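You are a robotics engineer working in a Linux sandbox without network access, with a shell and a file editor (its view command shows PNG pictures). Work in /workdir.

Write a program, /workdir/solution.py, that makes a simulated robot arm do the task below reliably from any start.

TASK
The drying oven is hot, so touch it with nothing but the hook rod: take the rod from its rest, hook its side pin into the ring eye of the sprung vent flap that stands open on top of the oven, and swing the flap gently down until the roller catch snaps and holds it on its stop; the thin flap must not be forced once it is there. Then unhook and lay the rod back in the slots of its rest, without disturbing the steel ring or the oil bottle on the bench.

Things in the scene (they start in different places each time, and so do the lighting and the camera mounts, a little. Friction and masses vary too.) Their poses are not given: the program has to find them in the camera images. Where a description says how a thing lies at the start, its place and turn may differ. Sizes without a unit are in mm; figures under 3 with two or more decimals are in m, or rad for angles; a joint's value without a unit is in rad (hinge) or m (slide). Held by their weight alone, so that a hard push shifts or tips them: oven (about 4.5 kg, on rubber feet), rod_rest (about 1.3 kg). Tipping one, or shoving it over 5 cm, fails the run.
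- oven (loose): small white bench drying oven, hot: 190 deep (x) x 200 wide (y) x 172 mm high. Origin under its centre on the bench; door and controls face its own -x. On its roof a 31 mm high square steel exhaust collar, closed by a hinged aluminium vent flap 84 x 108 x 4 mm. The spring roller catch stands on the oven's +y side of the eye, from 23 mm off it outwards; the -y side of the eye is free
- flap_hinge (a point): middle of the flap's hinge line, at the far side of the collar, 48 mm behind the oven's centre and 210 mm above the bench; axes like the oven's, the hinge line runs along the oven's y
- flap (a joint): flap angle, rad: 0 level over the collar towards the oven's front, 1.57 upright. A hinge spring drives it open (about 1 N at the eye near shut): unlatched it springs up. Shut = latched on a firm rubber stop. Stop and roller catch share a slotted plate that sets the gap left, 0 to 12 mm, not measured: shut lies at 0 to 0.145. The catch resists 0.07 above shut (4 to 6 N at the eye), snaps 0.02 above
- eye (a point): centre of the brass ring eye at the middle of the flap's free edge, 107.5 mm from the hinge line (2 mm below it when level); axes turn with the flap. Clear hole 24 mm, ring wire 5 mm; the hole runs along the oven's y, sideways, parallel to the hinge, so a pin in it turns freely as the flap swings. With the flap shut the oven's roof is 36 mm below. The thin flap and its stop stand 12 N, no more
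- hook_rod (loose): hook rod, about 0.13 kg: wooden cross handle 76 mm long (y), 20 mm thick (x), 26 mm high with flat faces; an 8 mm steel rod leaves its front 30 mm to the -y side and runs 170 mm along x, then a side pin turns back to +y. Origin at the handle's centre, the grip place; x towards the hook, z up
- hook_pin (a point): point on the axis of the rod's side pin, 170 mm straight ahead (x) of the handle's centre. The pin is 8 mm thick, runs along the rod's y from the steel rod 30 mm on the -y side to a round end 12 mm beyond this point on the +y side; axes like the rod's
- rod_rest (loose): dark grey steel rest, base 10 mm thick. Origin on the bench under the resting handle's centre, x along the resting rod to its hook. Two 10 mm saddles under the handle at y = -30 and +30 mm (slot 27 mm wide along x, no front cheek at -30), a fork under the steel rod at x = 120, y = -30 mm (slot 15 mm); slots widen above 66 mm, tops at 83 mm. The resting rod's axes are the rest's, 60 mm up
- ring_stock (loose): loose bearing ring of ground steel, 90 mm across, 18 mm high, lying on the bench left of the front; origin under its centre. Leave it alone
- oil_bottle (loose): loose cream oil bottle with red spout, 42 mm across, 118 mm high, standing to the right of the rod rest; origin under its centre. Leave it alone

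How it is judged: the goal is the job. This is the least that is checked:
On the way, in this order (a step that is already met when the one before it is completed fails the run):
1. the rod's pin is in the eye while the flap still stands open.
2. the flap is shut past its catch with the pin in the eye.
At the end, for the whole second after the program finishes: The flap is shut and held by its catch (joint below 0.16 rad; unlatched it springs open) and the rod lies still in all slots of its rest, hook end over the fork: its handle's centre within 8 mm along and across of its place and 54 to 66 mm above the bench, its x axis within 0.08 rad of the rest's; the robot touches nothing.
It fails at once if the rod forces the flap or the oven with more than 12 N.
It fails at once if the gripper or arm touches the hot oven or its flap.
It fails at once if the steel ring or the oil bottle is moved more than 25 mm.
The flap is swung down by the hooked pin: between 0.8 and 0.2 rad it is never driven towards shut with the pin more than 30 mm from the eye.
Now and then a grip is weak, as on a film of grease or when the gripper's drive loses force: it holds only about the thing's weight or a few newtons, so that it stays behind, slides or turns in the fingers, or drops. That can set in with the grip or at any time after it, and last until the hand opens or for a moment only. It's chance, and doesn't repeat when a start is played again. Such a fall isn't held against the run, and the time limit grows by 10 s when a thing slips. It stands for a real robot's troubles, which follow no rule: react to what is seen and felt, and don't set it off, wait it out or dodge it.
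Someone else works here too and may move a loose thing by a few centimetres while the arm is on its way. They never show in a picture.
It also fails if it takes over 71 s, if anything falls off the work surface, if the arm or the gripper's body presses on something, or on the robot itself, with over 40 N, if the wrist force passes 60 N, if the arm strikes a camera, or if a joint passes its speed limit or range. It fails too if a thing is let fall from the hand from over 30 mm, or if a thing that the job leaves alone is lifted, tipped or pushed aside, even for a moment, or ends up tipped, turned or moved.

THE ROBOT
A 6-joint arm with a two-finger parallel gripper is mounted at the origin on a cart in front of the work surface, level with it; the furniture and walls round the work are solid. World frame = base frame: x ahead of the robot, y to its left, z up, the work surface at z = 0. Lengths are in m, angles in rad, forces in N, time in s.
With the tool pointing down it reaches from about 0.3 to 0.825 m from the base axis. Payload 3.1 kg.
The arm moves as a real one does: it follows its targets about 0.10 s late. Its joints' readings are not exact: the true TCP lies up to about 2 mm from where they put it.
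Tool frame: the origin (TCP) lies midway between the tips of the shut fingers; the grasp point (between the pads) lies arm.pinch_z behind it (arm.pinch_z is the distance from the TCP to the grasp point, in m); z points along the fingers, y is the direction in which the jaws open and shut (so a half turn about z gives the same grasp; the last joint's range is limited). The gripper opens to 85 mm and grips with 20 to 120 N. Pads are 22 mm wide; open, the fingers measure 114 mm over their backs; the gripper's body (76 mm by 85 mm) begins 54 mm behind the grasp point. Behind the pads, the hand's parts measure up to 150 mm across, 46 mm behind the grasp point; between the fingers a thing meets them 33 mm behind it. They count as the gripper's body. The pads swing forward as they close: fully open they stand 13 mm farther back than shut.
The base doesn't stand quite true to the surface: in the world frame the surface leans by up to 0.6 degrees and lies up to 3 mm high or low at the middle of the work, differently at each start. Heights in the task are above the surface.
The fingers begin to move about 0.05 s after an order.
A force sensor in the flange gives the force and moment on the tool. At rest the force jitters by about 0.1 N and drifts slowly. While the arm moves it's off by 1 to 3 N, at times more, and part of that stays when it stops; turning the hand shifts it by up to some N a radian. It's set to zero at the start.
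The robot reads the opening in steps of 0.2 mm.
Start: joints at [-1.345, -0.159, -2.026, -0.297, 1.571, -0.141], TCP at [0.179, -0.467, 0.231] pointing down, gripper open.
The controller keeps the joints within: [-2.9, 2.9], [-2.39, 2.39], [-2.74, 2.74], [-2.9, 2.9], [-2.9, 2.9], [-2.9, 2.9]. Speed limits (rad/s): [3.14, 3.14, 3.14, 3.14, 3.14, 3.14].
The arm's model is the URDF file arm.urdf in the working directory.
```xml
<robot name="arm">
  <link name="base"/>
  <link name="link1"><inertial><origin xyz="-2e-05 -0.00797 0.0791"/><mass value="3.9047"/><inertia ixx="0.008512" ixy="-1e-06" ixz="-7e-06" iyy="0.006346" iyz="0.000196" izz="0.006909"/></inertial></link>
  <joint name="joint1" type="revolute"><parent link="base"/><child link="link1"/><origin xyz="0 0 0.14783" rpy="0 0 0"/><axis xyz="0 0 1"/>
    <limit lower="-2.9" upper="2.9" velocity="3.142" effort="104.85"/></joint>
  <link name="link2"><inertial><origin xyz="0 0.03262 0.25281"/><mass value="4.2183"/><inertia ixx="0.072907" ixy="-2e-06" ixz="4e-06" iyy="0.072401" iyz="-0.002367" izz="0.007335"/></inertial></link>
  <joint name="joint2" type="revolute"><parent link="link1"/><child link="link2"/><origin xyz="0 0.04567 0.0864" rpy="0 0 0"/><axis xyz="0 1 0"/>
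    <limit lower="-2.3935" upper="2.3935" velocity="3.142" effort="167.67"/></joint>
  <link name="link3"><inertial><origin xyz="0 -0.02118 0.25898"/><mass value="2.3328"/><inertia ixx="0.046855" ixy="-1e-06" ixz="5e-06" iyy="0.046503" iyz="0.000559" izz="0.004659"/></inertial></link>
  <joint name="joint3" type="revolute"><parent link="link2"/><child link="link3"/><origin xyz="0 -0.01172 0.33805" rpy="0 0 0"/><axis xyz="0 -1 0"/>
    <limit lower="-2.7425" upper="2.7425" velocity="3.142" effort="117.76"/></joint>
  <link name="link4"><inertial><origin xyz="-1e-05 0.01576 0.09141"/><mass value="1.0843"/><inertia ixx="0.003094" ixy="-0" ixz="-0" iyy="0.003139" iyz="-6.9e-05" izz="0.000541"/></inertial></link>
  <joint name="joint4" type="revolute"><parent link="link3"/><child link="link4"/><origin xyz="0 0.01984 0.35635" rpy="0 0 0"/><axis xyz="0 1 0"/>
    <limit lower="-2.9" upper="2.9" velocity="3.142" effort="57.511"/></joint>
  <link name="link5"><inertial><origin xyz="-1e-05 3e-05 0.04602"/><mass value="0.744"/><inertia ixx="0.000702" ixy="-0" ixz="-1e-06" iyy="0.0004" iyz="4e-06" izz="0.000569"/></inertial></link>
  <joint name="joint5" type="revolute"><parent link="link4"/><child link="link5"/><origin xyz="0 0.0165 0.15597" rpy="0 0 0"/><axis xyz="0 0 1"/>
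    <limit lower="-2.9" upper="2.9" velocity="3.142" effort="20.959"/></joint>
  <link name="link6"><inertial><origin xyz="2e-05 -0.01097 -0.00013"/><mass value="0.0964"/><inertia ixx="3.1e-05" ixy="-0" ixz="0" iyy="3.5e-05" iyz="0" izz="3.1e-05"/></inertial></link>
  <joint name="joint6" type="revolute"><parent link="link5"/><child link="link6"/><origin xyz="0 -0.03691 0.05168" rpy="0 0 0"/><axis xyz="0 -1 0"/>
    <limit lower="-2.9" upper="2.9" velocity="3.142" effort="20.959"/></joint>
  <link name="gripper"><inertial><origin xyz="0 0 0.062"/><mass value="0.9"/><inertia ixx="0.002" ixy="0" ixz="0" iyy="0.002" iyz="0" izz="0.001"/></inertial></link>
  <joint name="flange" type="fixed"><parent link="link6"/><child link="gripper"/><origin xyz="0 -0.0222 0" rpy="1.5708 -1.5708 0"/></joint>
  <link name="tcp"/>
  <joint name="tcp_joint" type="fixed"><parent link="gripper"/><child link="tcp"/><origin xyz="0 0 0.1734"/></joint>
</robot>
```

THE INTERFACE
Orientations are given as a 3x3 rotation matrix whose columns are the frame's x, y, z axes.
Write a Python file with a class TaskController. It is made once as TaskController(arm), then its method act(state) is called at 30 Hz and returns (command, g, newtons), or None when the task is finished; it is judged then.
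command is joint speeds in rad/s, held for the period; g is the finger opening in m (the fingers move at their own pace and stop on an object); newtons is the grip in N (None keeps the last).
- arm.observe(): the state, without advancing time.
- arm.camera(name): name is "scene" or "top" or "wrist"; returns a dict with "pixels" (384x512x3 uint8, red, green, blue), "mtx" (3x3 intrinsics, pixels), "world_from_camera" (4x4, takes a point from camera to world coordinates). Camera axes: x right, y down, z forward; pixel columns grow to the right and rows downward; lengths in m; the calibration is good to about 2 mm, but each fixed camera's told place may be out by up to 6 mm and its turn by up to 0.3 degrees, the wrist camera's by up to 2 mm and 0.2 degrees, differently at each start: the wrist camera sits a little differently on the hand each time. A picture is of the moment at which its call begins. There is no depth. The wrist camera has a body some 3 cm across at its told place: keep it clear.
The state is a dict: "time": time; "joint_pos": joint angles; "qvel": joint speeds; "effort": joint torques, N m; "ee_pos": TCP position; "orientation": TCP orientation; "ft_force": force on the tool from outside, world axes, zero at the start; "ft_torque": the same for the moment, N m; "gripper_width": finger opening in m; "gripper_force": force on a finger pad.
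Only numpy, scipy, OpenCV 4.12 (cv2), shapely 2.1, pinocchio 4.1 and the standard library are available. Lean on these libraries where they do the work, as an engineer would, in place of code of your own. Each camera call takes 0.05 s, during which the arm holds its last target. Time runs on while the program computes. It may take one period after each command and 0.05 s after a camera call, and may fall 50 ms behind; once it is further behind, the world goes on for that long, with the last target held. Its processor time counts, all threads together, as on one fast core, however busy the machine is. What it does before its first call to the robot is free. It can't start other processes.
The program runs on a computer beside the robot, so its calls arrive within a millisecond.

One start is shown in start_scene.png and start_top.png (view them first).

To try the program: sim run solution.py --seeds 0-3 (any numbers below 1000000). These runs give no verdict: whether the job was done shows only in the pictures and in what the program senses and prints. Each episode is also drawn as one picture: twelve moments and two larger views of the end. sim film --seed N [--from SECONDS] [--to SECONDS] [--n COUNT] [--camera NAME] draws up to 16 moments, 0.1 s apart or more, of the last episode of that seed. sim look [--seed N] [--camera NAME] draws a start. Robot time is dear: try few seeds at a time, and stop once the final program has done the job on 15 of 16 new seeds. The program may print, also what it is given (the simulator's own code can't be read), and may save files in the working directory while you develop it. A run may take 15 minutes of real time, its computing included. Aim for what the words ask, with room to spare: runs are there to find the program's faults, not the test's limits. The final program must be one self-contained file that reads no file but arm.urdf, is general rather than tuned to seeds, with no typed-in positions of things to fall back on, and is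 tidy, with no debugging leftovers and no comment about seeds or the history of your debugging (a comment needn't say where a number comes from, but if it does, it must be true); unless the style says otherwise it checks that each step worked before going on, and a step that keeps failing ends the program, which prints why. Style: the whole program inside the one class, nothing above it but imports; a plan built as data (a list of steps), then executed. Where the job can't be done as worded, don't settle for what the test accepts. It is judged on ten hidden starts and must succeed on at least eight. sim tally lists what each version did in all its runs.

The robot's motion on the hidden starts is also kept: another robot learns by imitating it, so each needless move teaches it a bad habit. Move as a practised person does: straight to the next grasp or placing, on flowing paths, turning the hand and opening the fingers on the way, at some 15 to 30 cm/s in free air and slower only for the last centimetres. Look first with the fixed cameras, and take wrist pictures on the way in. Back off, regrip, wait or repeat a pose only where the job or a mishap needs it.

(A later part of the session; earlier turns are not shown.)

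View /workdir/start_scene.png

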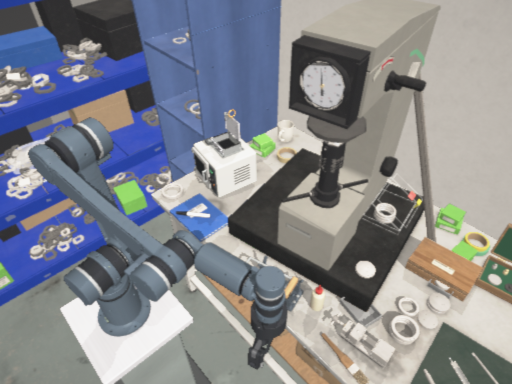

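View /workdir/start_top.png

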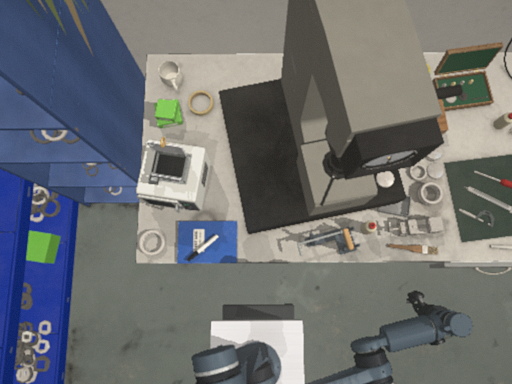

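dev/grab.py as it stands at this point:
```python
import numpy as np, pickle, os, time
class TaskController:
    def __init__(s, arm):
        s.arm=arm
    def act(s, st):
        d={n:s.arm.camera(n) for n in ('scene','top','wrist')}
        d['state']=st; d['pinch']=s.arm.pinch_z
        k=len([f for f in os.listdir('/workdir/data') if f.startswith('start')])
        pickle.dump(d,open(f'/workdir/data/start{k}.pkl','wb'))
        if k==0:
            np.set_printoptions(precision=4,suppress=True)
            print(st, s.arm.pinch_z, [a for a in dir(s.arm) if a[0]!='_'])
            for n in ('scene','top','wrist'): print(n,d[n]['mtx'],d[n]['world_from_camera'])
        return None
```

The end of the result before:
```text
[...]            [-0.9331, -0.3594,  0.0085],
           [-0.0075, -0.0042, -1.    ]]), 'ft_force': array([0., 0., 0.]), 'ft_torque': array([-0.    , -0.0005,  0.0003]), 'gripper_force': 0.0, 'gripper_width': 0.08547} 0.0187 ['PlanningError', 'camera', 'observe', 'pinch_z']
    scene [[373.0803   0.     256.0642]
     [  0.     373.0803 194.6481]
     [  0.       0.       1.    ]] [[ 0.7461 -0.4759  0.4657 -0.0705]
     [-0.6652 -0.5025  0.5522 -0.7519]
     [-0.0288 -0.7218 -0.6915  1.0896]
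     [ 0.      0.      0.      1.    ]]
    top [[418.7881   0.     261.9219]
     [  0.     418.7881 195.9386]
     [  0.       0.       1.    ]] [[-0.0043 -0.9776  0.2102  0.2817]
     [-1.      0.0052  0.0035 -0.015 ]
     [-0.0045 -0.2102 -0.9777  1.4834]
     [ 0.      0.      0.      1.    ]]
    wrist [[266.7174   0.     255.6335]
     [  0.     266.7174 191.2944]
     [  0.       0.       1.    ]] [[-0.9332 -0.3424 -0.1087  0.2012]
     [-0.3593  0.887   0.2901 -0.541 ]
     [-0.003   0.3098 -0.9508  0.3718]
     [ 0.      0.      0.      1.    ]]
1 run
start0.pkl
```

```bash
cd /workdir; sim run dev/grab.py --seeds 1-15 | grep -c ran; ls data; cat > dev/m.py <<'E'
import pickle,cv2,numpy as np
def L(k): return pickle.load(open(f'/workdir/data/start{k}.pkl','rb'))
def save(n,im): cv2.imwrite(f'/workdir/pics/{n}.png',im[...,::-1])
def crop(im,x0,y0,x1,y1,s): return cv2.resize(im[y0:y1,x0:x1],None,fx=s,fy=s,interpolation=cv2.INTER_CUBIC)
def grid(ims,c):
    while len(ims)%c: ims.append(np.zeros_like(ims[0]))
    return np.vstack([np.hstack(ims[i:i+c]) for i in range(0,len(ims),c)])
E
cd dev; python3 -c "
from m import *
D=[L(k) for k in range(16)]
save('a',grid([crop(d['top']['pixels'],125,115,245,235,3) for d in D],4))
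save('b',grid([crop(d['top']['pixels'],245,195,405,285,2.5) for d in D],4))
save('c',grid([crop(d['scene']['pixels'],175,90,295,210,3) for d in D],4))
"
```

```text
15
start0.pkl
start1.pkl
start10.pkl
start11.pkl
start12.pkl
start13.pkl
start14.pkl
start15.pkl
start2.pkl
start3.pkl
start4.pkl
start5.pkl
start6.pkl
start7.pkl
start8.pkl
start9.pkl
```

View /workdir/pics/a.png

View /workdir/pics/b.png

View /workdir/pics/c.png

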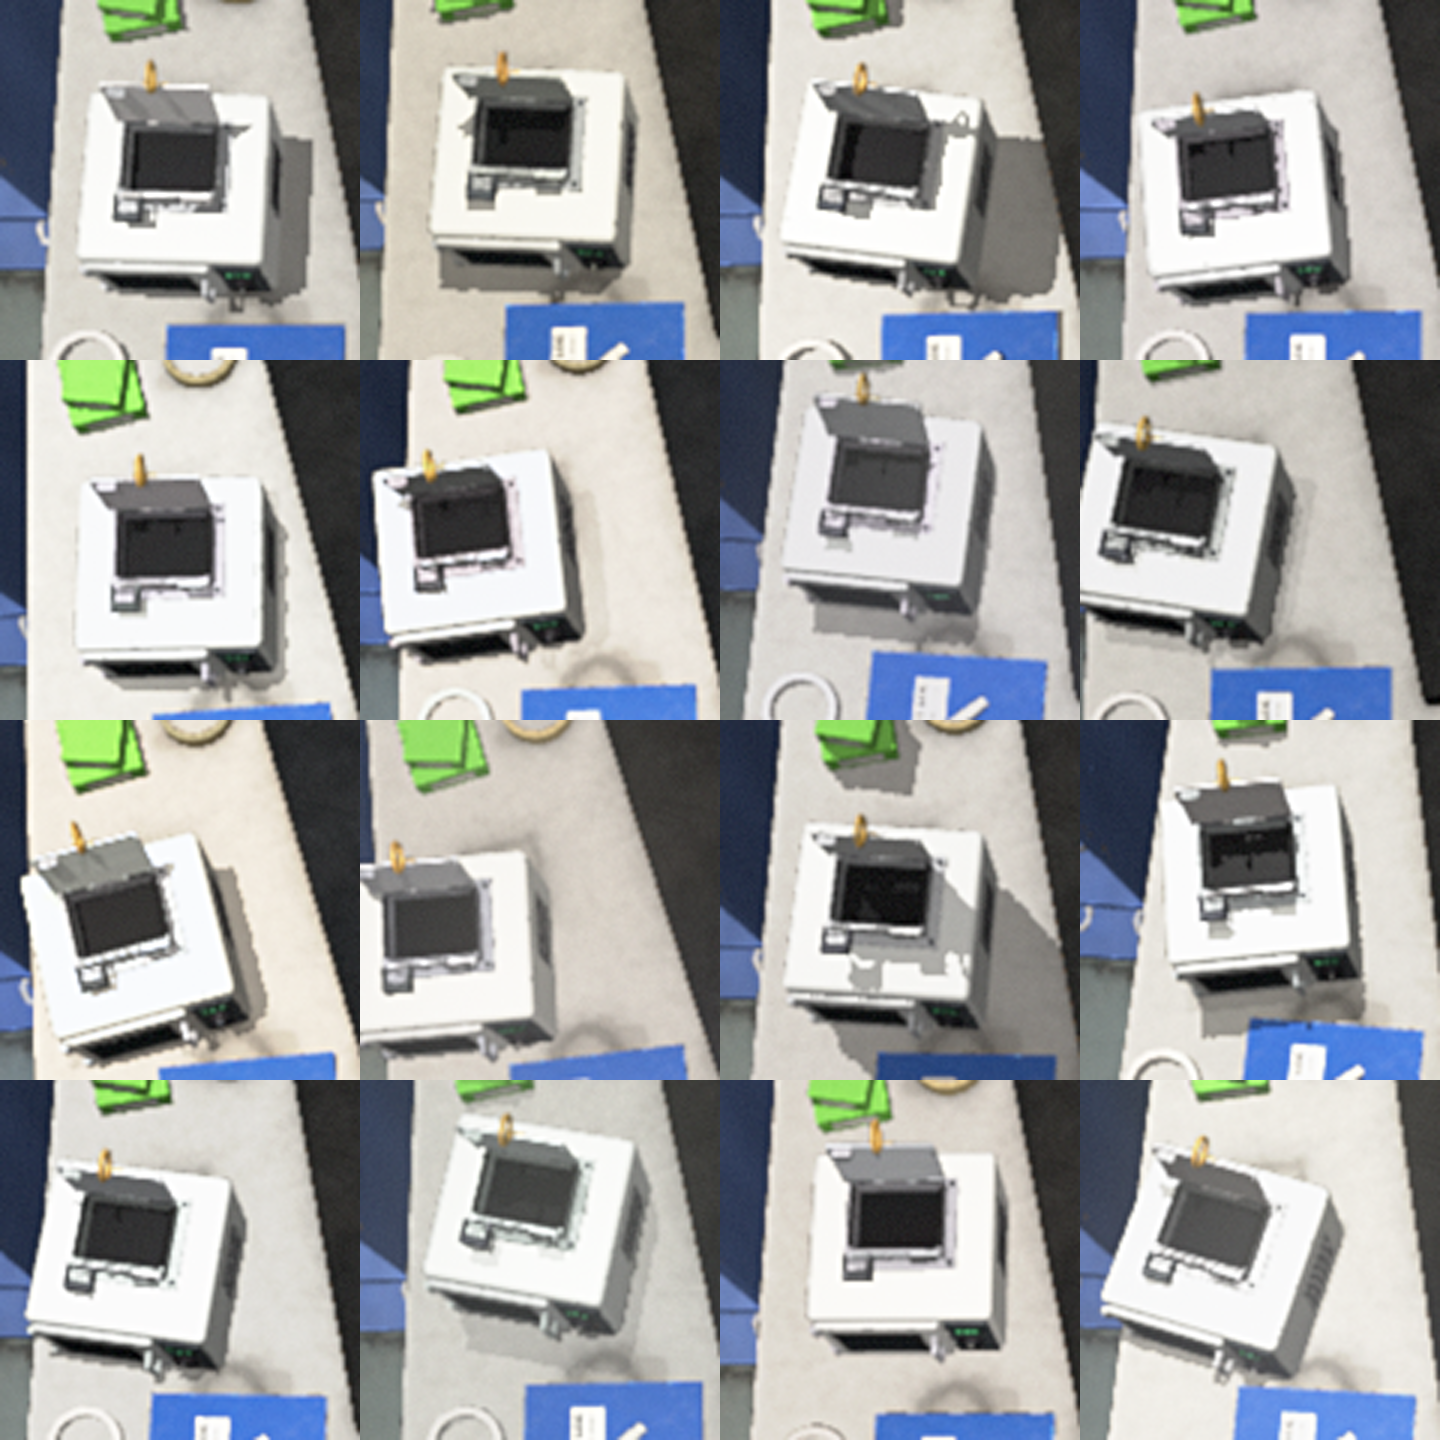

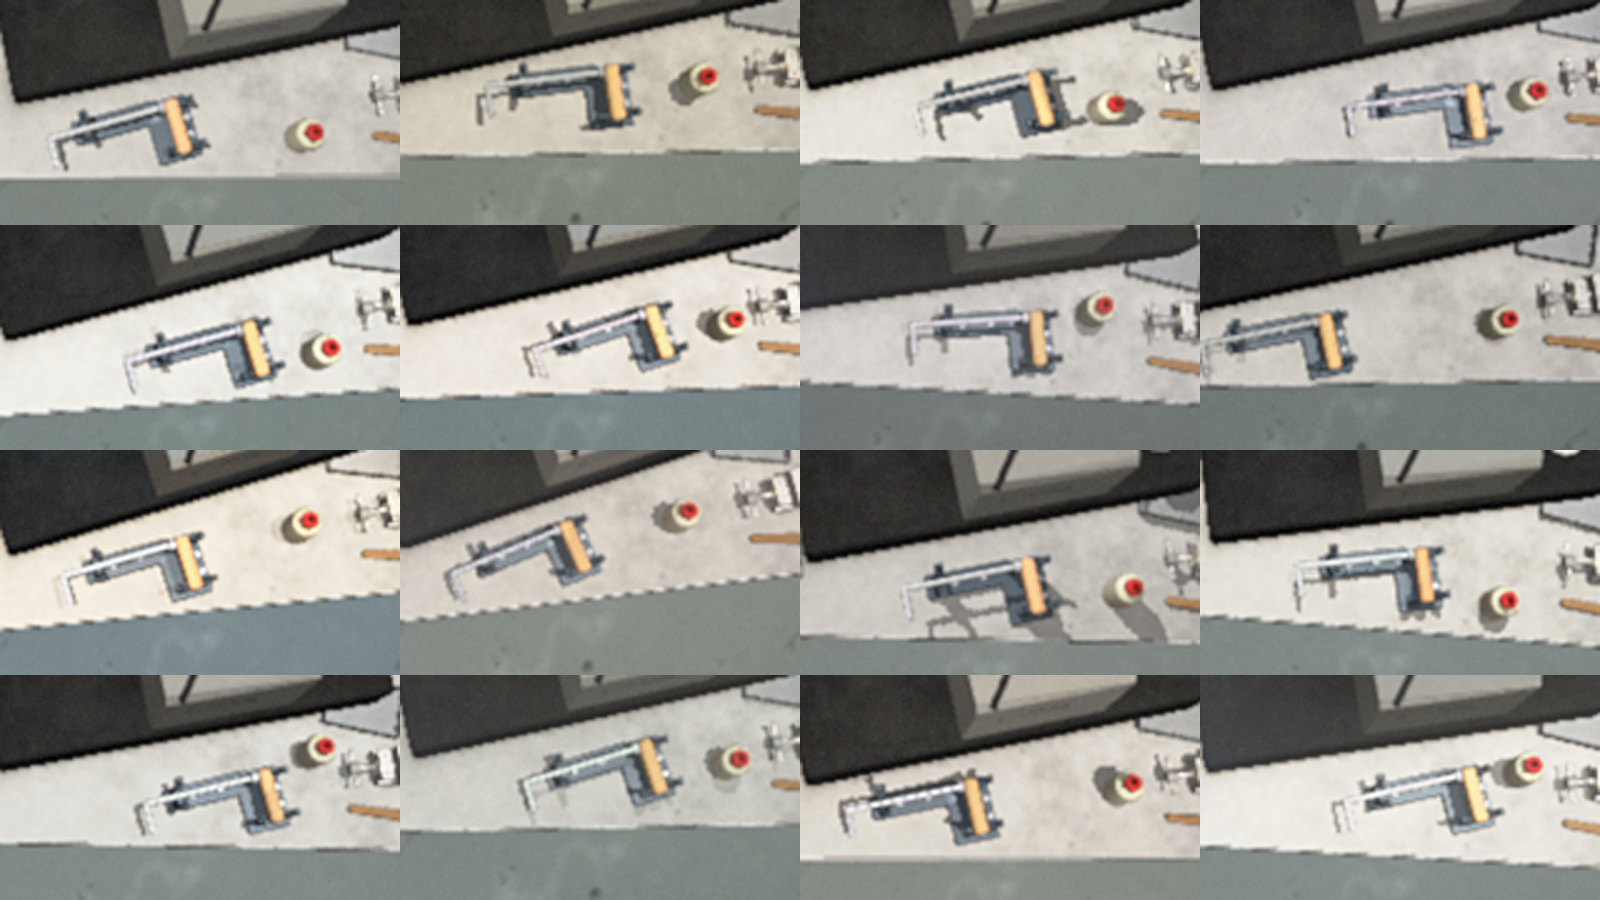

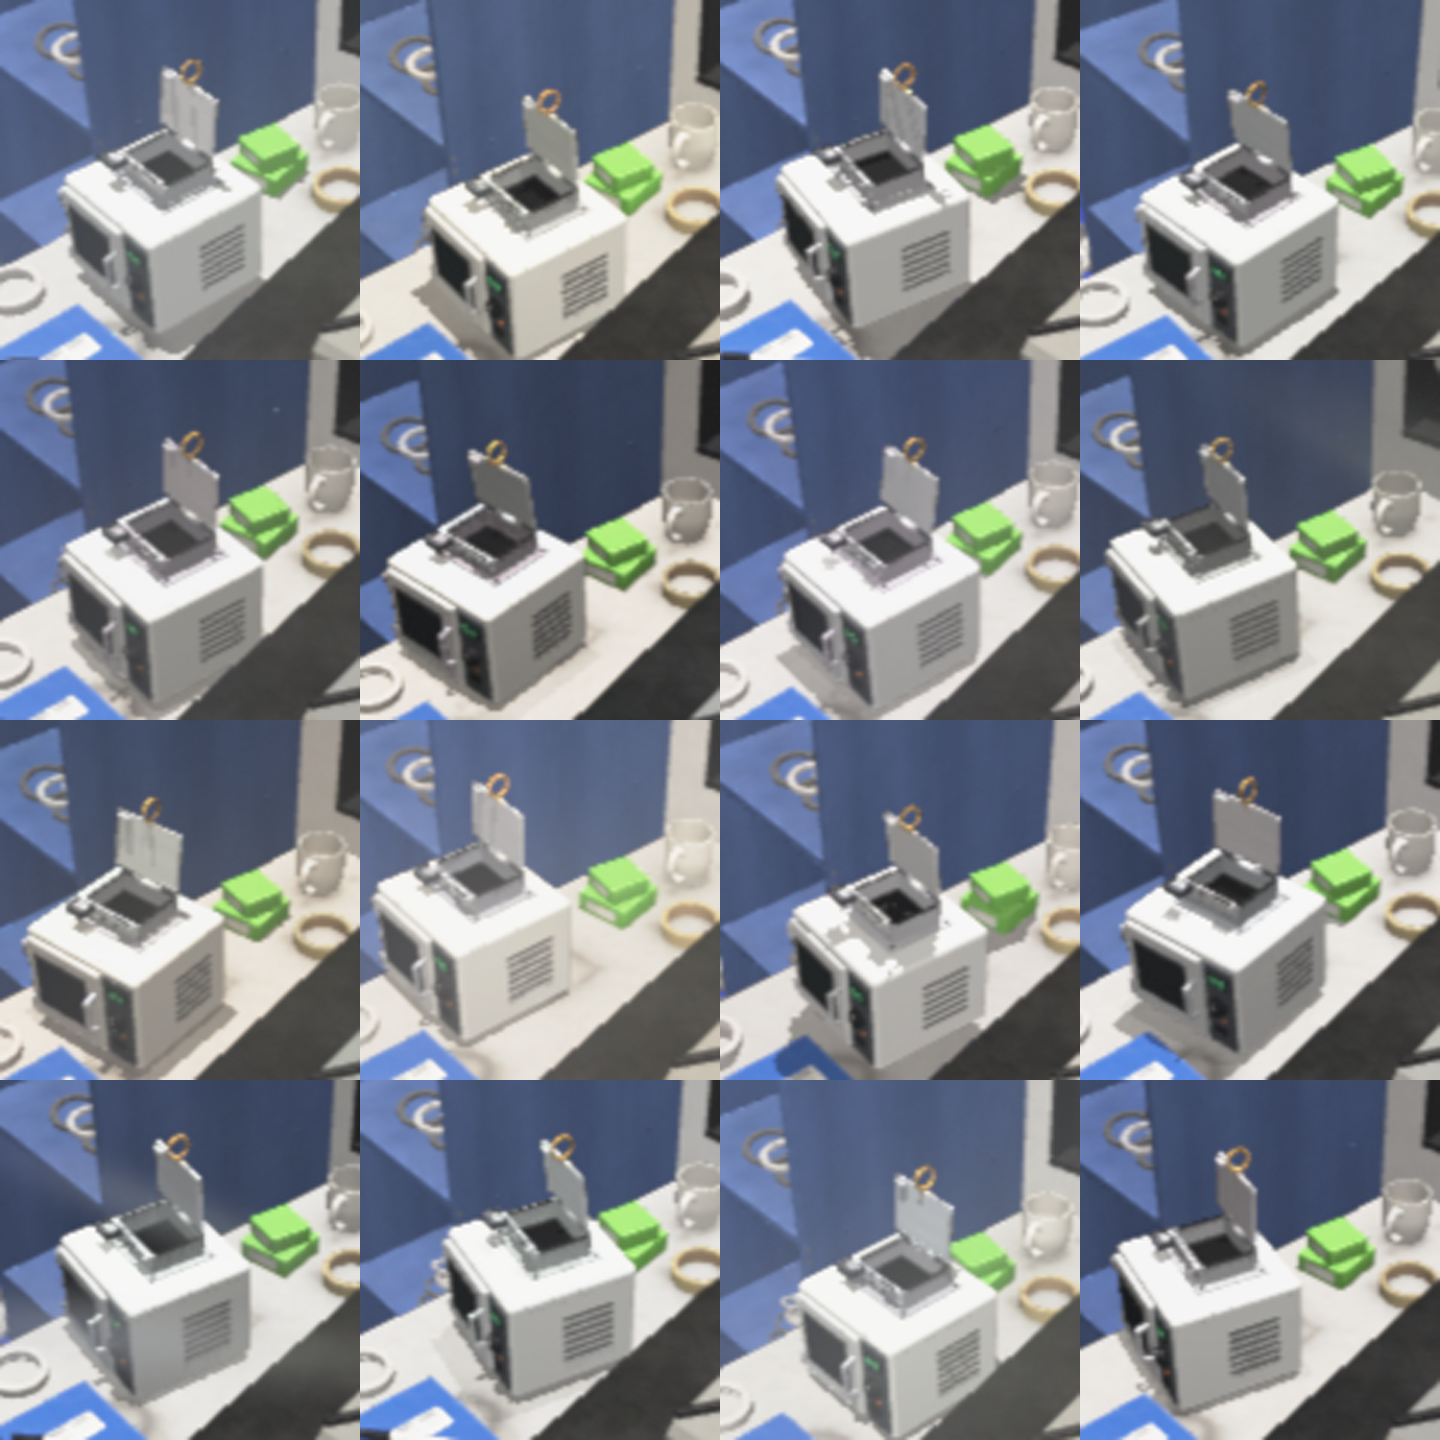

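```bash
cd /workdir/dev; cat >> m.py <<'E'
np.set_printoptions(precision=4,suppress=True,linewidth=160)
def proj(c,P):
    T=c['world_from_camera'];p=(np.atleast_2d(P)-T[:3,3])@T[:3,:3];p=p@c['mtx'].T;return p[:,:2]/p[:,2:]
def ray(c,uv):
    T=c['world_from_camera'];d=T[:3,:3]@np.linalg.solve(c['mtx'],[uv[0],uv[1],1]);return T[:3,3],d/np.linalg.norm(d)
def onz(c,uv,z):
    o,d=ray(c,uv);return o+d*(z-o[2])/d[2]
def tri(*obs):
    A=np.zeros((3,3));b=np.zeros(3)
    for c,uv in obs:
        o,d=ray(c,uv);M=np.eye(3)-np.outer(d,d);A+=M;b+=M@o
    p=np.linalg.solve(A,b);return p,[np.linalg.norm(proj(c,p)[0]-uv).round(1) for c,uv in obs]
def ortho(c,x0,x1,y0,y1,z,res):
    X,Y=np.meshgrid(np.arange(x1,x0,-res),np.arange(y1,y0,-res),indexing='ij')
    uv=proj(c,np.stack([X.ravel(),Y.ravel(),np.full(X.size,z)],1)).astype('f4').reshape(*X.shape,2)
    return cv2.remap(c['pixels'],uv[...,0],uv[...,1],cv2.INTER_CUBIC)
E
python3 -c "
from m import *
D=[L(k) for k in range(16)]
save('a',grid([ortho(d['top'],.25,1.0,-.5,.55,0,.002) for d in D[:9]],3))
save('b',np.hstack([crop(D[1]['top']['pixels'],200,0,480,280,3),crop(D[1]['scene']['pixels'],200,0,480,280,3)]))
for d in D: print(d['state']['joint_pos'], (d['wrist']['world_from_camera'][:3,3]-d['state']['ee_pos'])@d['state']['orientation'], d['wrist']['world_from_camera'][:3,2]@d['state']['orientation'],d['wrist']['mtx'][0,0])
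"
```

View /workdir/pics/a.png

View /workdir/pics/b.png

```text
[-1.3441 -0.1585 -2.0264 -0.2891  1.5739 -0.141 ] [ 0.0778  0.0071 -0.1429] [-0.3027  0.0012  0.9531] 266.7173812801288
[-1.3494 -0.1533 -2.0328 -0.2893  1.5728 -0.141 ] [ 0.0778  0.0072 -0.1432] [-0.3021  0.0012  0.9533] 266.7173812801288
[-1.3436 -0.1585 -2.0329 -0.2894  1.5741 -0.141 ] [ 0.0778  0.0071 -0.1429] [-0.3027  0.0011  0.9531] 266.7173812801288
[-1.3426 -0.1585 -2.0329 -0.2893  1.5737 -0.141 ] [ 0.0778  0.0071 -0.1429] [-0.3027  0.0012  0.9531] 266.7173812801288
[-1.3469 -0.1585 -2.0264 -0.2891  1.5732 -0.141 ] [ 0.0778  0.0071 -0.1429] [-0.3026  0.0012  0.9531] 266.7173812801288
[-1.3438 -0.1585 -2.0329 -0.2893  1.5742 -0.141 ] [ 0.0778  0.0071 -0.1429] [-0.3027  0.0011  0.9531] 266.7173812801288
[-1.3467 -0.1585 -2.0264 -0.2891  1.5731 -0.141 ] [ 0.0778  0.0071 -0.1429] [-0.3026  0.0012  0.9531] 266.7173812801288
[-1.3428 -0.1585 -2.0329 -0.2893  1.5739 -0.141 ] [ 0.0778  0.0071 -0.1429] [-0.3027  0.0012  0.9531] 266.7173812801288
[-1.3462 -0.1585 -2.0329 -0.2893  1.5739 -0.141 ] [ 0.0778  0.0071 -0.1429] [-0.3027  0.0012  0.9531] 266.7173812801288
[-1.3463 -0.1585 -2.0329 -0.2893  1.5735 -0.141 ] [ 0.0778  0.0071 -0.1429] [-0.3027  0.0012  0.9531] 266.7173812801288
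[-1.3445 -0.1585 -2.0329 -0.2893  1.574  -0.141 ] [ 0.0778  0.0071 -0.1429] [-0.3027  0.0012  0.9531] 266.7173812801288
[-1.3481 -0.1585 -2.0329 -0.2893  1.5735 -0.141 ] [ 0.0778  0.0071 -0.1429] [-0.3027  0.0011  0.9531] 266.7173812801288
[-1.344  -0.1585 -2.0264 -0.2891  1.574  -0.141 ] [ 0.0778  0.0071 -0.1429] [-0.3026  0.0012  0.9531] 266.7173812801288
[-1.3462 -0.1585 -2.0329 -0.2893  1.5736 -0.141 ] [ 0.0778  0.0071 -0.1429] [-0.3027  0.0011  0.9531] 266.7173812801288
[-1.3444 -0.1585 -2.0265 -0.2891  1.5741 -0.141 ] [ 0.0778  0.0071 -0.1429] [-0.3026  0.0012  0.9531] 266.7173812801288
[-1.3434 -0.1585 -2.0329 -0.2893  1.5741 -0.141 ] [ 0.0778  0.0071 -0.1429] [-0.3027  0.0012  0.9531] 266.7173812801288
```

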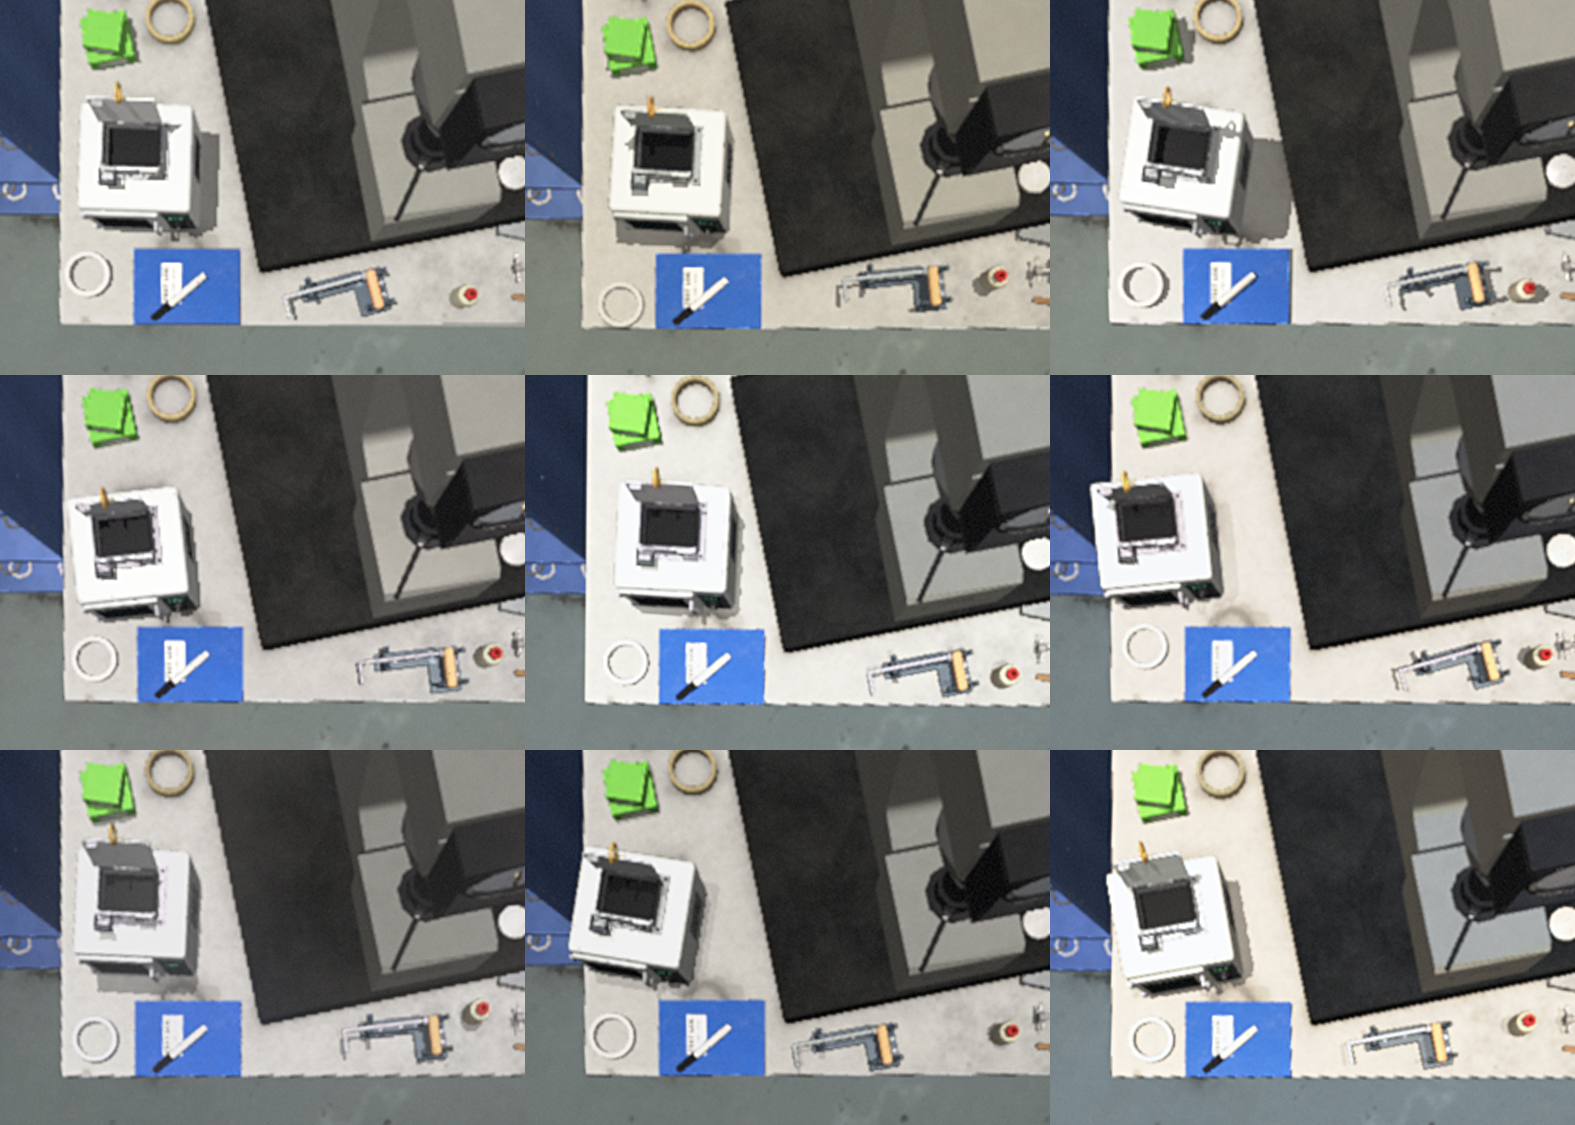

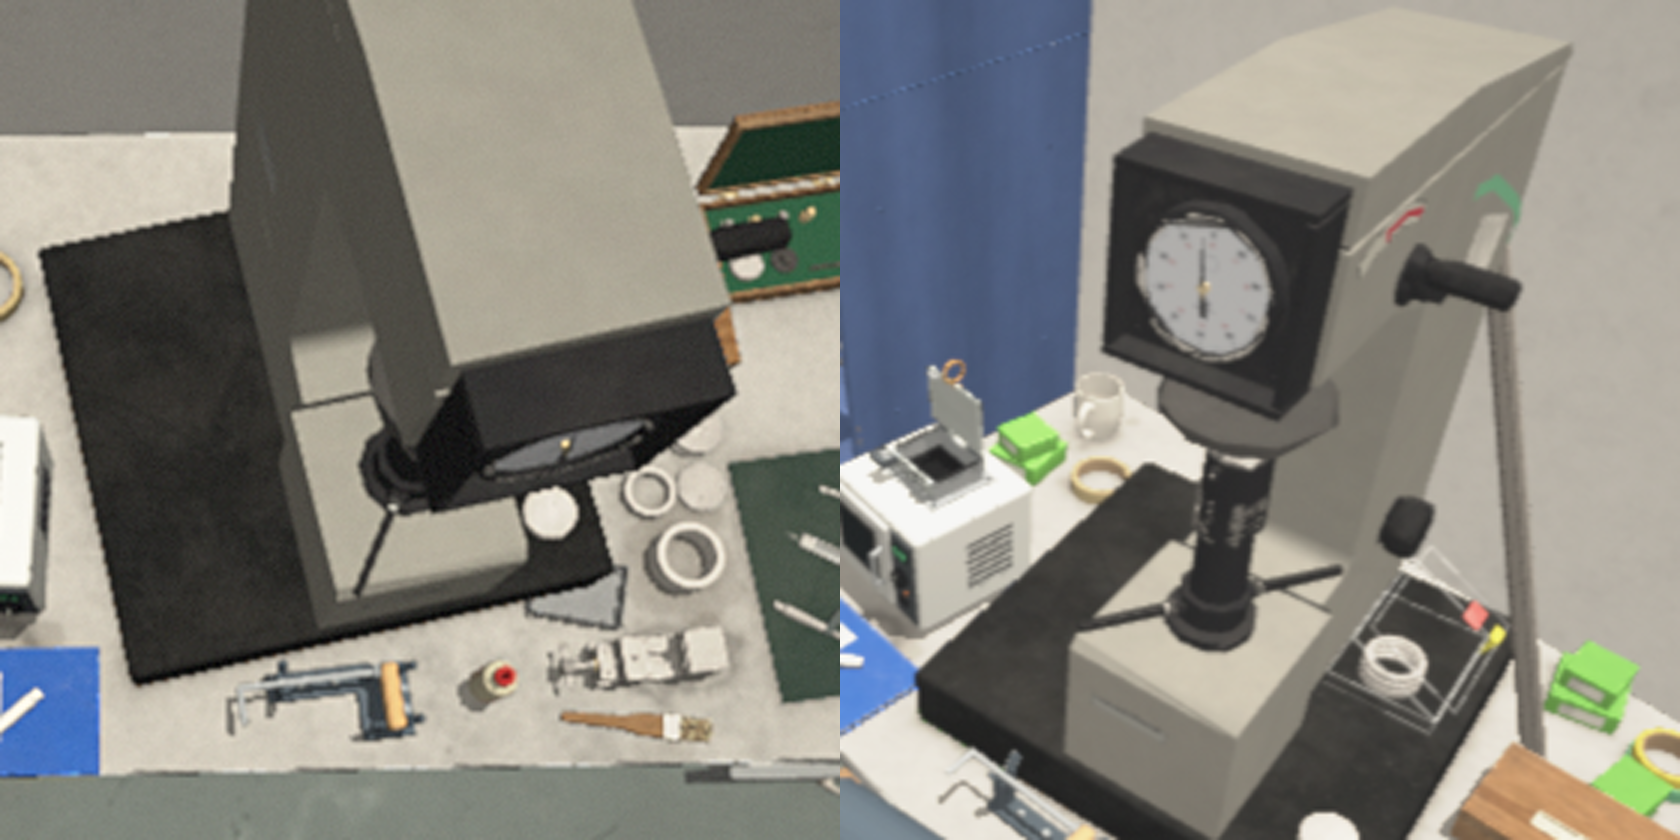

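```bash
cd /workdir/dev; python3 -c "
from m import *
d=L(1);t,s=d['top'],d['scene']
f=lambda x,y:(200+(x%840)/3-.33,y/3-.33)
for n,a,b in [('dial top R',(735,393),(1320,222)),('dial top L',(468,450),(1115,157)),('dial bot L',(432,510),(1103,350)),('dial bot R',(637,468),(1278,415)),('base top L',(337,600),(1070,648)),('base top R',(527,563),(1235,735)),('spoke',(358,592),(1083,625)),('plate corner',(133,678),(920,680)),('base bot L',(318,627),(1066,755))]:
  print(n,*tri((t,f(*a)),(s,f(*b))))
for k in range(16):
  d=L(k);t=d['top'];im=t['pixels'];h=cv2.cvtColor(im,cv2.COLOR_RGB2HSV)
  m=((h[...,0]>8)&(h[...,0]<24)&(h[...,1]>80)&(h[...,2]>120)).astype('u1')
  n,l,st,c=cv2.connectedComponentsWithStats(m)
  print(k,[(onz(t,c[i],.07)[:2].round(3),st[i,4]) for i in range(1,n) if 280<c[i,0]<370 and 215<c[i,1]<270 and st[i,4]>40],[(onz(t,c[i],.317)[:2].round(3),st[i,4]) for i in range(1,n) if 125<c[i,0]<190 and 118<c[i,1]<170 and st[i,4]>8])
"
```

```text
dial top R [ 0.5361 -0.3505  0.7709] [np.float64(2.3), np.float64(2.2)]
dial top L [ 0.5073 -0.1927  0.7702] [np.float64(4.3), np.float64(3.6)]
dial bot L [ 0.505  -0.1985  0.6206] [np.float64(1.8), np.float64(1.6)]
dial bot R [ 0.5339 -0.3464  0.622 ] [np.float64(2.7), np.float64(2.6)]
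base top L [ 0.5041 -0.1758  0.2596] [np.float64(1.5), np.float64(1.5)]
base top R [ 0.5368 -0.3641  0.2678] [np.float64(1.8), np.float64(1.9)]
spoke [ 0.5046 -0.1908  0.3042] [np.float64(1.9), np.float64(1.8)]
plate corner [0.4538 0.032  0.0707] [np.float64(2.1), np.float64(1.9)]
base bot L [ 0.5042 -0.1761  0.0824] [np.float64(1.4), np.float64(1.4)]
0 [(array([ 0.415, -0.191]), np.int32(141))] [(array([0.7  , 0.245]), np.int32(34))]
1 [(array([ 0.422, -0.256]), np.int32(129))] [(array([0.68 , 0.231]), np.int32(35))]
2 [(array([ 0.427, -0.289]), np.int32(141))] [(array([0.691, 0.242]), np.int32(34))]
3 [(array([ 0.408, -0.335]), np.int32(125))] [(array([0.651, 0.264]), np.int32(23))]
4 [(array([ 0.404, -0.304]), np.int32(134))] [(array([0.686, 0.223]), np.int32(29))]
5 [(array([ 0.419, -0.314]), np.int32(56))] [(array([0.684, 0.309]), np.int32(10)), (array([0.666, 0.307]), np.int32(13))]
6 [(array([ 0.423, -0.306]), np.int32(116))] [(array([0.715, 0.25 ]), np.int32(20))]
7 [(array([ 0.405, -0.162]), np.int32(133))] [(array([0.683, 0.29 ]), np.int32(28))]
8 [(array([ 0.407, -0.217]), np.int32(83))] [(array([0.683, 0.286]), np.int32(25))]
9 [(array([ 0.418, -0.209]), np.int32(127))] [(array([0.672, 0.314]), np.int32(38))]
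10 [(array([ 0.406, -0.275]), np.int32(143))] [(array([0.654, 0.247]), np.int32(31))]
11 [(array([ 0.428, -0.263]), np.int32(126))] [(array([0.697, 0.275]), np.int32(26))]
12 [(array([ 0.414, -0.342]), np.int32(117))] [(array([0.676, 0.282]), np.int32(38))]
13 [(array([ 0.43 , -0.293]), np.int32(125))] [(array([0.708, 0.241]), np.int32(26))]
14 [(array([ 0.412, -0.193]), np.int32(134))] [(array([0.718, 0.237]), np.int32(37))]
15 [(array([ 0.425, -0.328]), np.int32(56))] [(array([0.667, 0.275]), np.int32(21))]
```

```bash
cd /workdir; cat > dev/survey.py <<'E'
import numpy as np, pickle, os, cv2, pinocchio as pin
from collections import deque
from scipy.spatial.transform import Rotation as Rot
class TaskController:
    DT=1/30
    def __init__(s, arm):
        s.arm=arm; s.model=pin.buildModelFromUrdf('arm.urdf'); s.data=s.model.createData(); s.tcp=s.model.getFrameId('tcp')
        t=np.radians(20)
        R=Rot.from_euler('x',-t).as_matrix()@np.array([[0,-1,0],[-1,0,0],[0,0,-1.]])
        s.G=pin.SE3(R,np.array([0,-.002,.003])+R[:,2]*arm.pinch_z)
        s.run=None; s.g=.045; s.log=[]; s.pics=[]
    def ik(s,T,q):
        for _ in range(6):
            J=pin.computeFrameJacobian(s.model,s.data,q,s.tcp); 
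            e=pin.log6(pin.updateFramePlacement(s.model,s.data,s.tcp).actInv(T)).vector
            q=q+np.linalg.solve(J.T@J+1e-5*np.eye(6),J.T@e)
        return q
    def act(s,st):
        s.st=st
        if s.run is None:
            s.q=st['joint_pos'].copy(); s.ref=pin.SE3(st['orientation'],st['ee_pos'])*s.G.inverse()
            s.trail=deque([s.ref]*11,11); s.run=s.main()
        try: next(s.run)
        except StopIteration:
            k=len([f for f in os.listdir('/workdir/data') if f.startswith('survey')])
            pickle.dump((s.log,s.pics),open(f'/workdir/data/survey{k}.pkl','wb')); return None
        s.trail.append(s.ref); w=np.hanning(13)[1:-1]; w/=w.sum()
        T=pin.SE3(Rot.from_matrix([t.rotation for t in s.trail]).mean(w).as_matrix(),w@np.array([t.translation for t in s.trail]))
        q=s.ik(T*s.G,s.q); v=np.clip((q-s.q)/s.DT,-2,2); s.q=s.q+v*s.DT
        s.log.append((st,s.q.copy()))
        return v,s.g,60
    def go(s,T,v,w=1.0):
        while True:
            d=T.translation-s.ref.translation; r=pin.log3(T.rotation@s.ref.rotation.T)
            n=max(np.linalg.norm(d)/v,np.linalg.norm(r)/w)/s.DT; f=1/max(n,1)
            s.ref=pin.SE3(pin.exp3(r*f)@s.ref.rotation,s.ref.translation+d*f); yield
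            if n<=1: return
    def snap(s,names=('wrist',)):
        for _ in range(18): yield
        s.pics.append({**{n:s.arm.camera(n) for n in names},'state':s.st})
    def main(s):
        c=s.arm.camera('top'); s.pics.append({'top':c,'scene':s.arm.camera('scene')})
        def onz(uv,z):
            T=c['world_from_camera'];d=T[:3,:3]@np.linalg.solve(c['mtx'],[uv[0],uv[1],1]);return T[:3,3]+d*(z-T[2,3])/d[2]
        h=cv2.cvtColor(c['pixels'],cv2.COLOR_RGB2HSV)
        m=((h[...,0]>8)&(h[...,0]<24)&(h[...,1]>70)&(h[...,2]>120)).astype('u1')
        n,l,st,ce=cv2.connectedComponentsWithStats(m)
        H=[onz(ce[i],.07) for i in range(1,n) if 280<ce[i,0]<370 and 215<ce[i,1]<270 and st[i,4]>40][0]
        E=[onz(ce[i],.317) for i in range(1,n) if 125<ce[i,0]<190 and 118<ce[i,1]<170 and st[i,4]>8][0]
        P=lambda p,yaw:pin.SE3(Rot.from_euler('z',yaw).as_matrix(),np.array(p,float))
        yield from s.go(P(H+[-.06,0,.16],1.75),.25); yield from s.snap()
        yield from s.go(P(H+[-.03,.04,.10],1.75),.2); yield from s.snap()
        yield from s.go(P(H+[-.02,0,.06],1.75),.2); yield from s.snap(('wrist','top','scene'))
        yield from s.go(P(H+[-.03,0,.16],1.75),.25)
        yield from s.go(P([.40,0,.33],.9),.25); yield from s.snap()
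        yield from s.go(P(E+[-.24,-.06,.08],0),.25); yield from s.snap(('wrist','top','scene'))
        yield from s.go(P(E+[-.17,-.035,.06],0),.2); yield from s.snap(('wrist','top','scene'))
        yield from s.go(P(E+[-.17,-.035,.0],0),.2); yield from s.snap(('wrist','top','scene'))
        yield from s.go(P(E+[-.28,0,-.08],0),.2); yield from s.snap(('wrist','top','scene'))
E
sim run dev/survey.py --seeds 0-0; cd dev; python3 -c "
from m import *
log,p=pickle.load(open('../data/survey0.pkl','rb'))
save('a',grid([x['wrist']['pixels'] for x in p[1:]],3))
save('b',grid([x[n]['pixels'] for n in ('top','scene') for x in p[5:]],4))
for i in range(0,len(log),8):
  st,q=log[i];print('%.2f'%st['time'],q.round(2),((st['joint_pos']-q)*1e3).round(1),st['ft_force'].round(2),st['ft_torque'].round(3))
"
```

View /workdir/pics/a.png

View /workdir/pics/b.png

```text
seed 0: stopped at 0.43 s: joint 4 passed its speed limit (0.43 s)
  peaks (forces smoothed over 0.04 s; joint_speed as a share of its limit): {'wrist_N': 37.49, 'joint_speed': 1.14}
1 run
Traceback (most recent call last):
  File "<string>", line 3, in <module>
    log,p=pickle.load(open('../data/survey0.pkl','rb'))
                      ~~~~^^^^^^^^^^^^^^^^^^^^^^^^^^^^
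FileNotFoundError: [Errno 2] No such file or directory: '../data/survey0.pkl'
```

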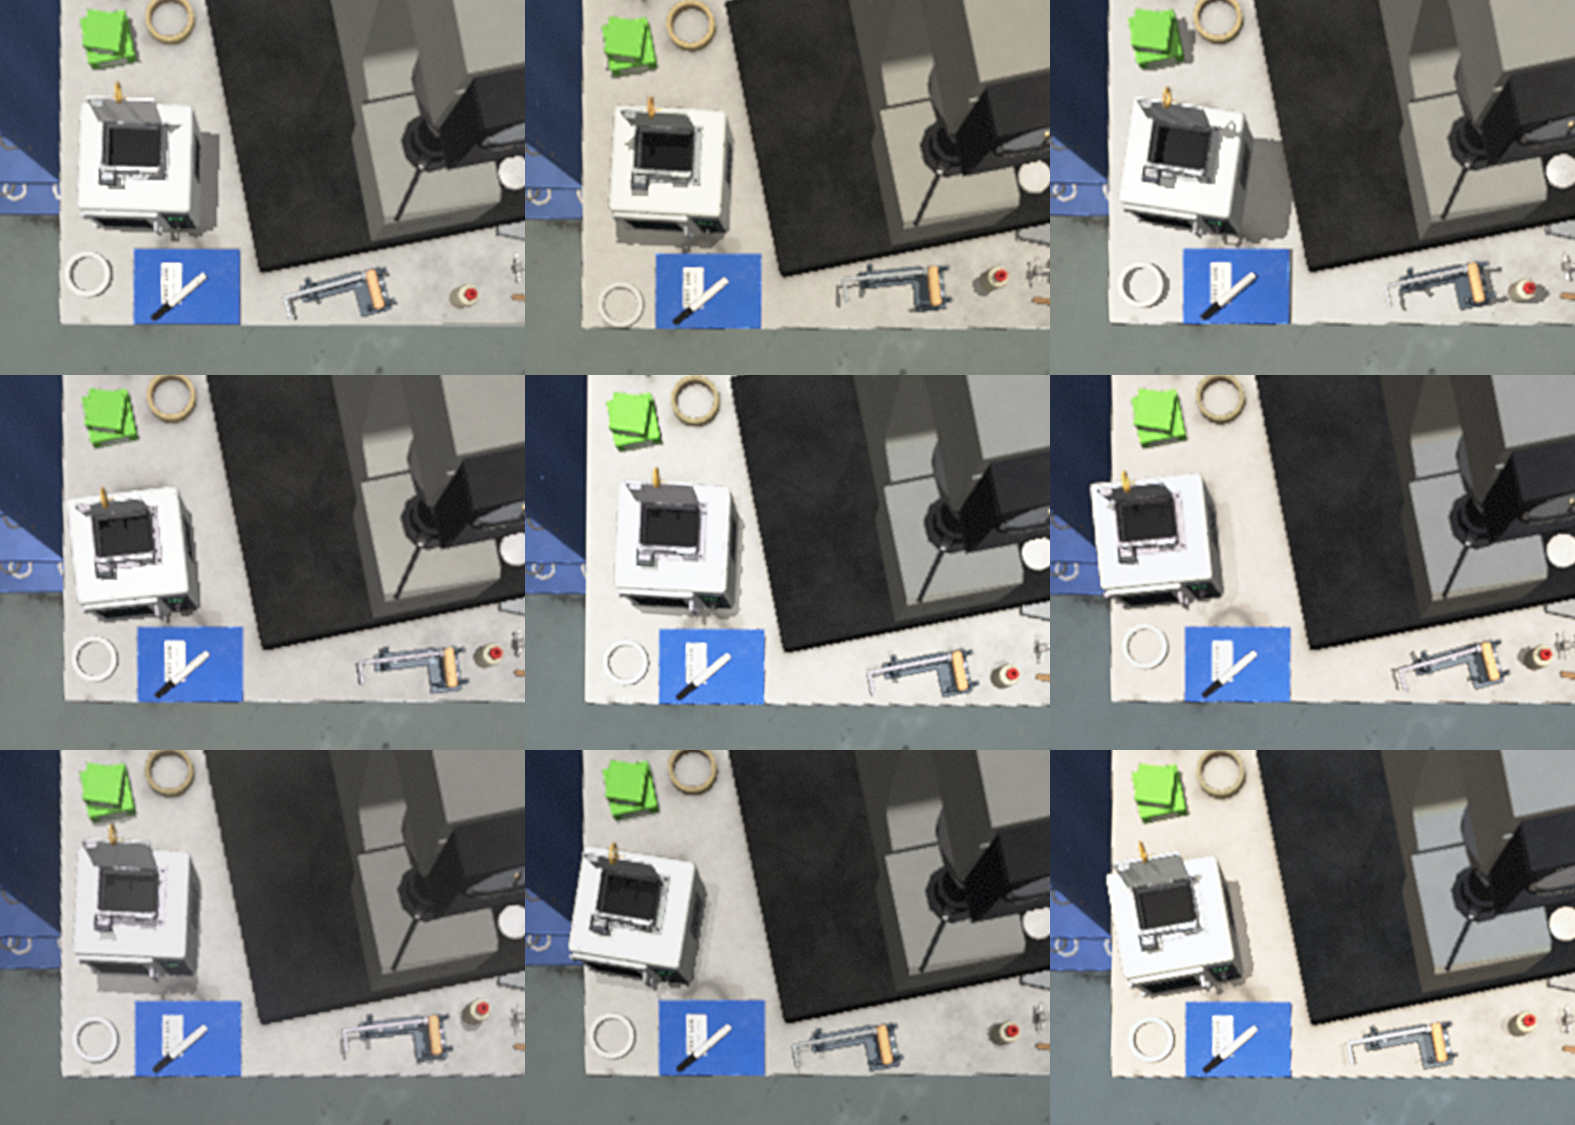

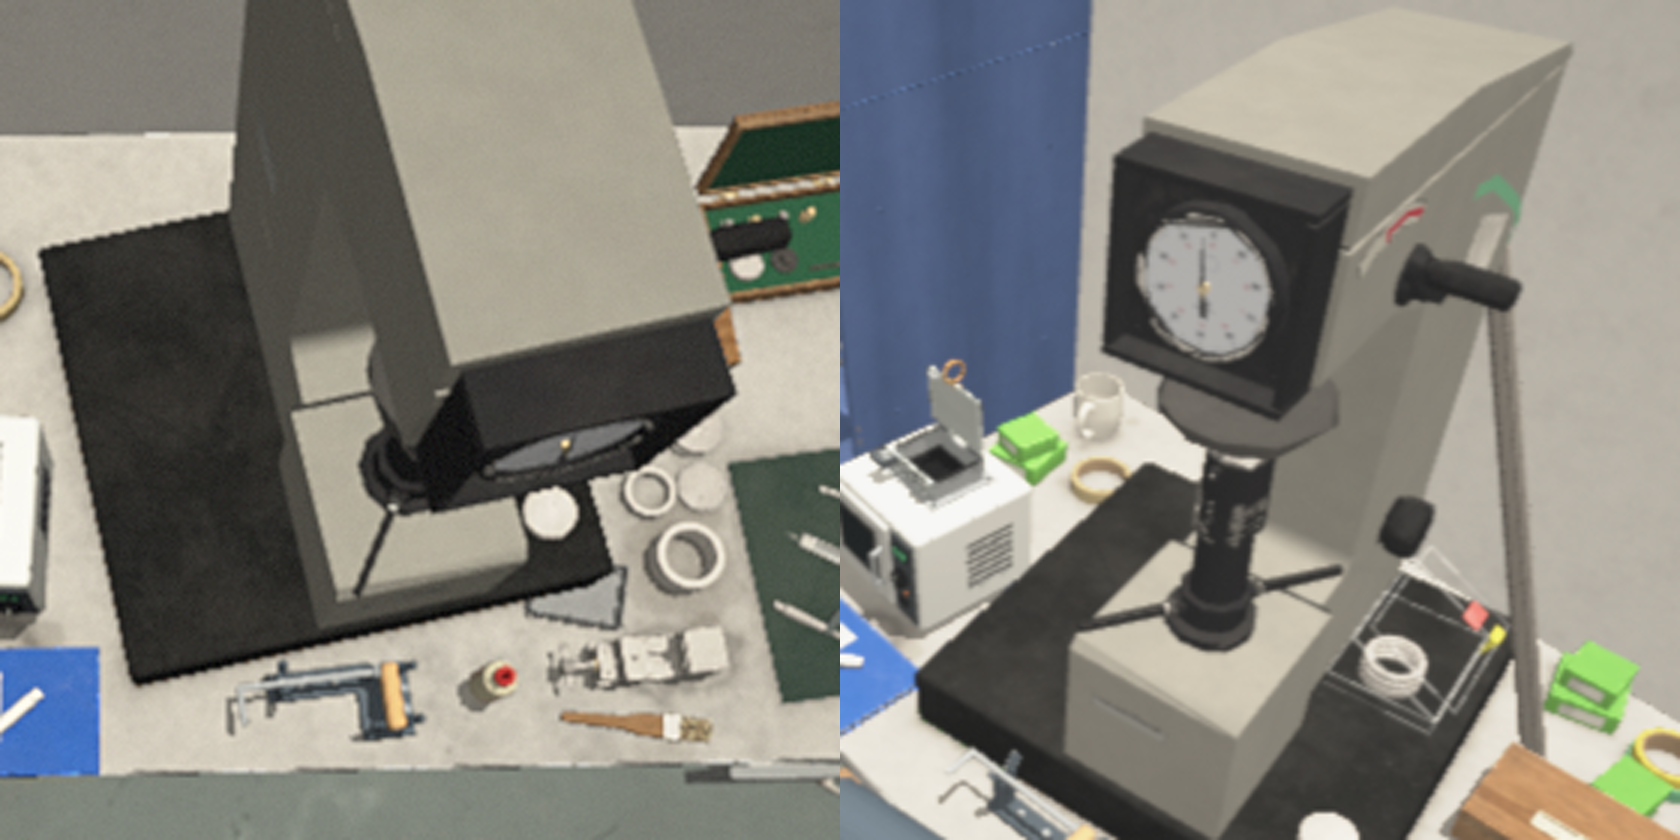

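```bash
cd /workdir; cat > dev/t.py <<'E'
import sys; sys.path.insert(0,'dev')
from m import *
from survey import *
d=L(0)
class A:
    pinch_z=.0187
    def camera(s,n): return d[n]
c=TaskController(A())
for i in range(10): print(c.act(d['state']))
E
python3 dev/t.py
```

```text
(array([-2.,  2., -2., -2.,  2.,  2.]), 0.045, 60)
(array([-2.,  2., -2.,  2.,  2., -2.]), 0.045, 60)
(array([-2.,  2.,  2.,  2.,  2., -2.]), 0.045, 60)
(array([-2., -2., -2., -2.,  2.,  2.]), 0.045, 60)
(array([-2., -2.,  2.,  2.,  2., -2.]), 0.045, 60)
(array([-2., -2., -2., -2., -2.,  2.]), 0.045, 60)
(array([ 2.,  2.,  2.,  2.,  2., -2.]), 0.045, 60)
(array([-2., -2., -2.,  2., -2.,  2.]), 0.045, 60)
(array([-2., -2.,  2.,  2., -2., -2.]), 0.045, 60)
(array([ 2., -2., -2.,  2., -2., -2.]), 0.045, 60)
```

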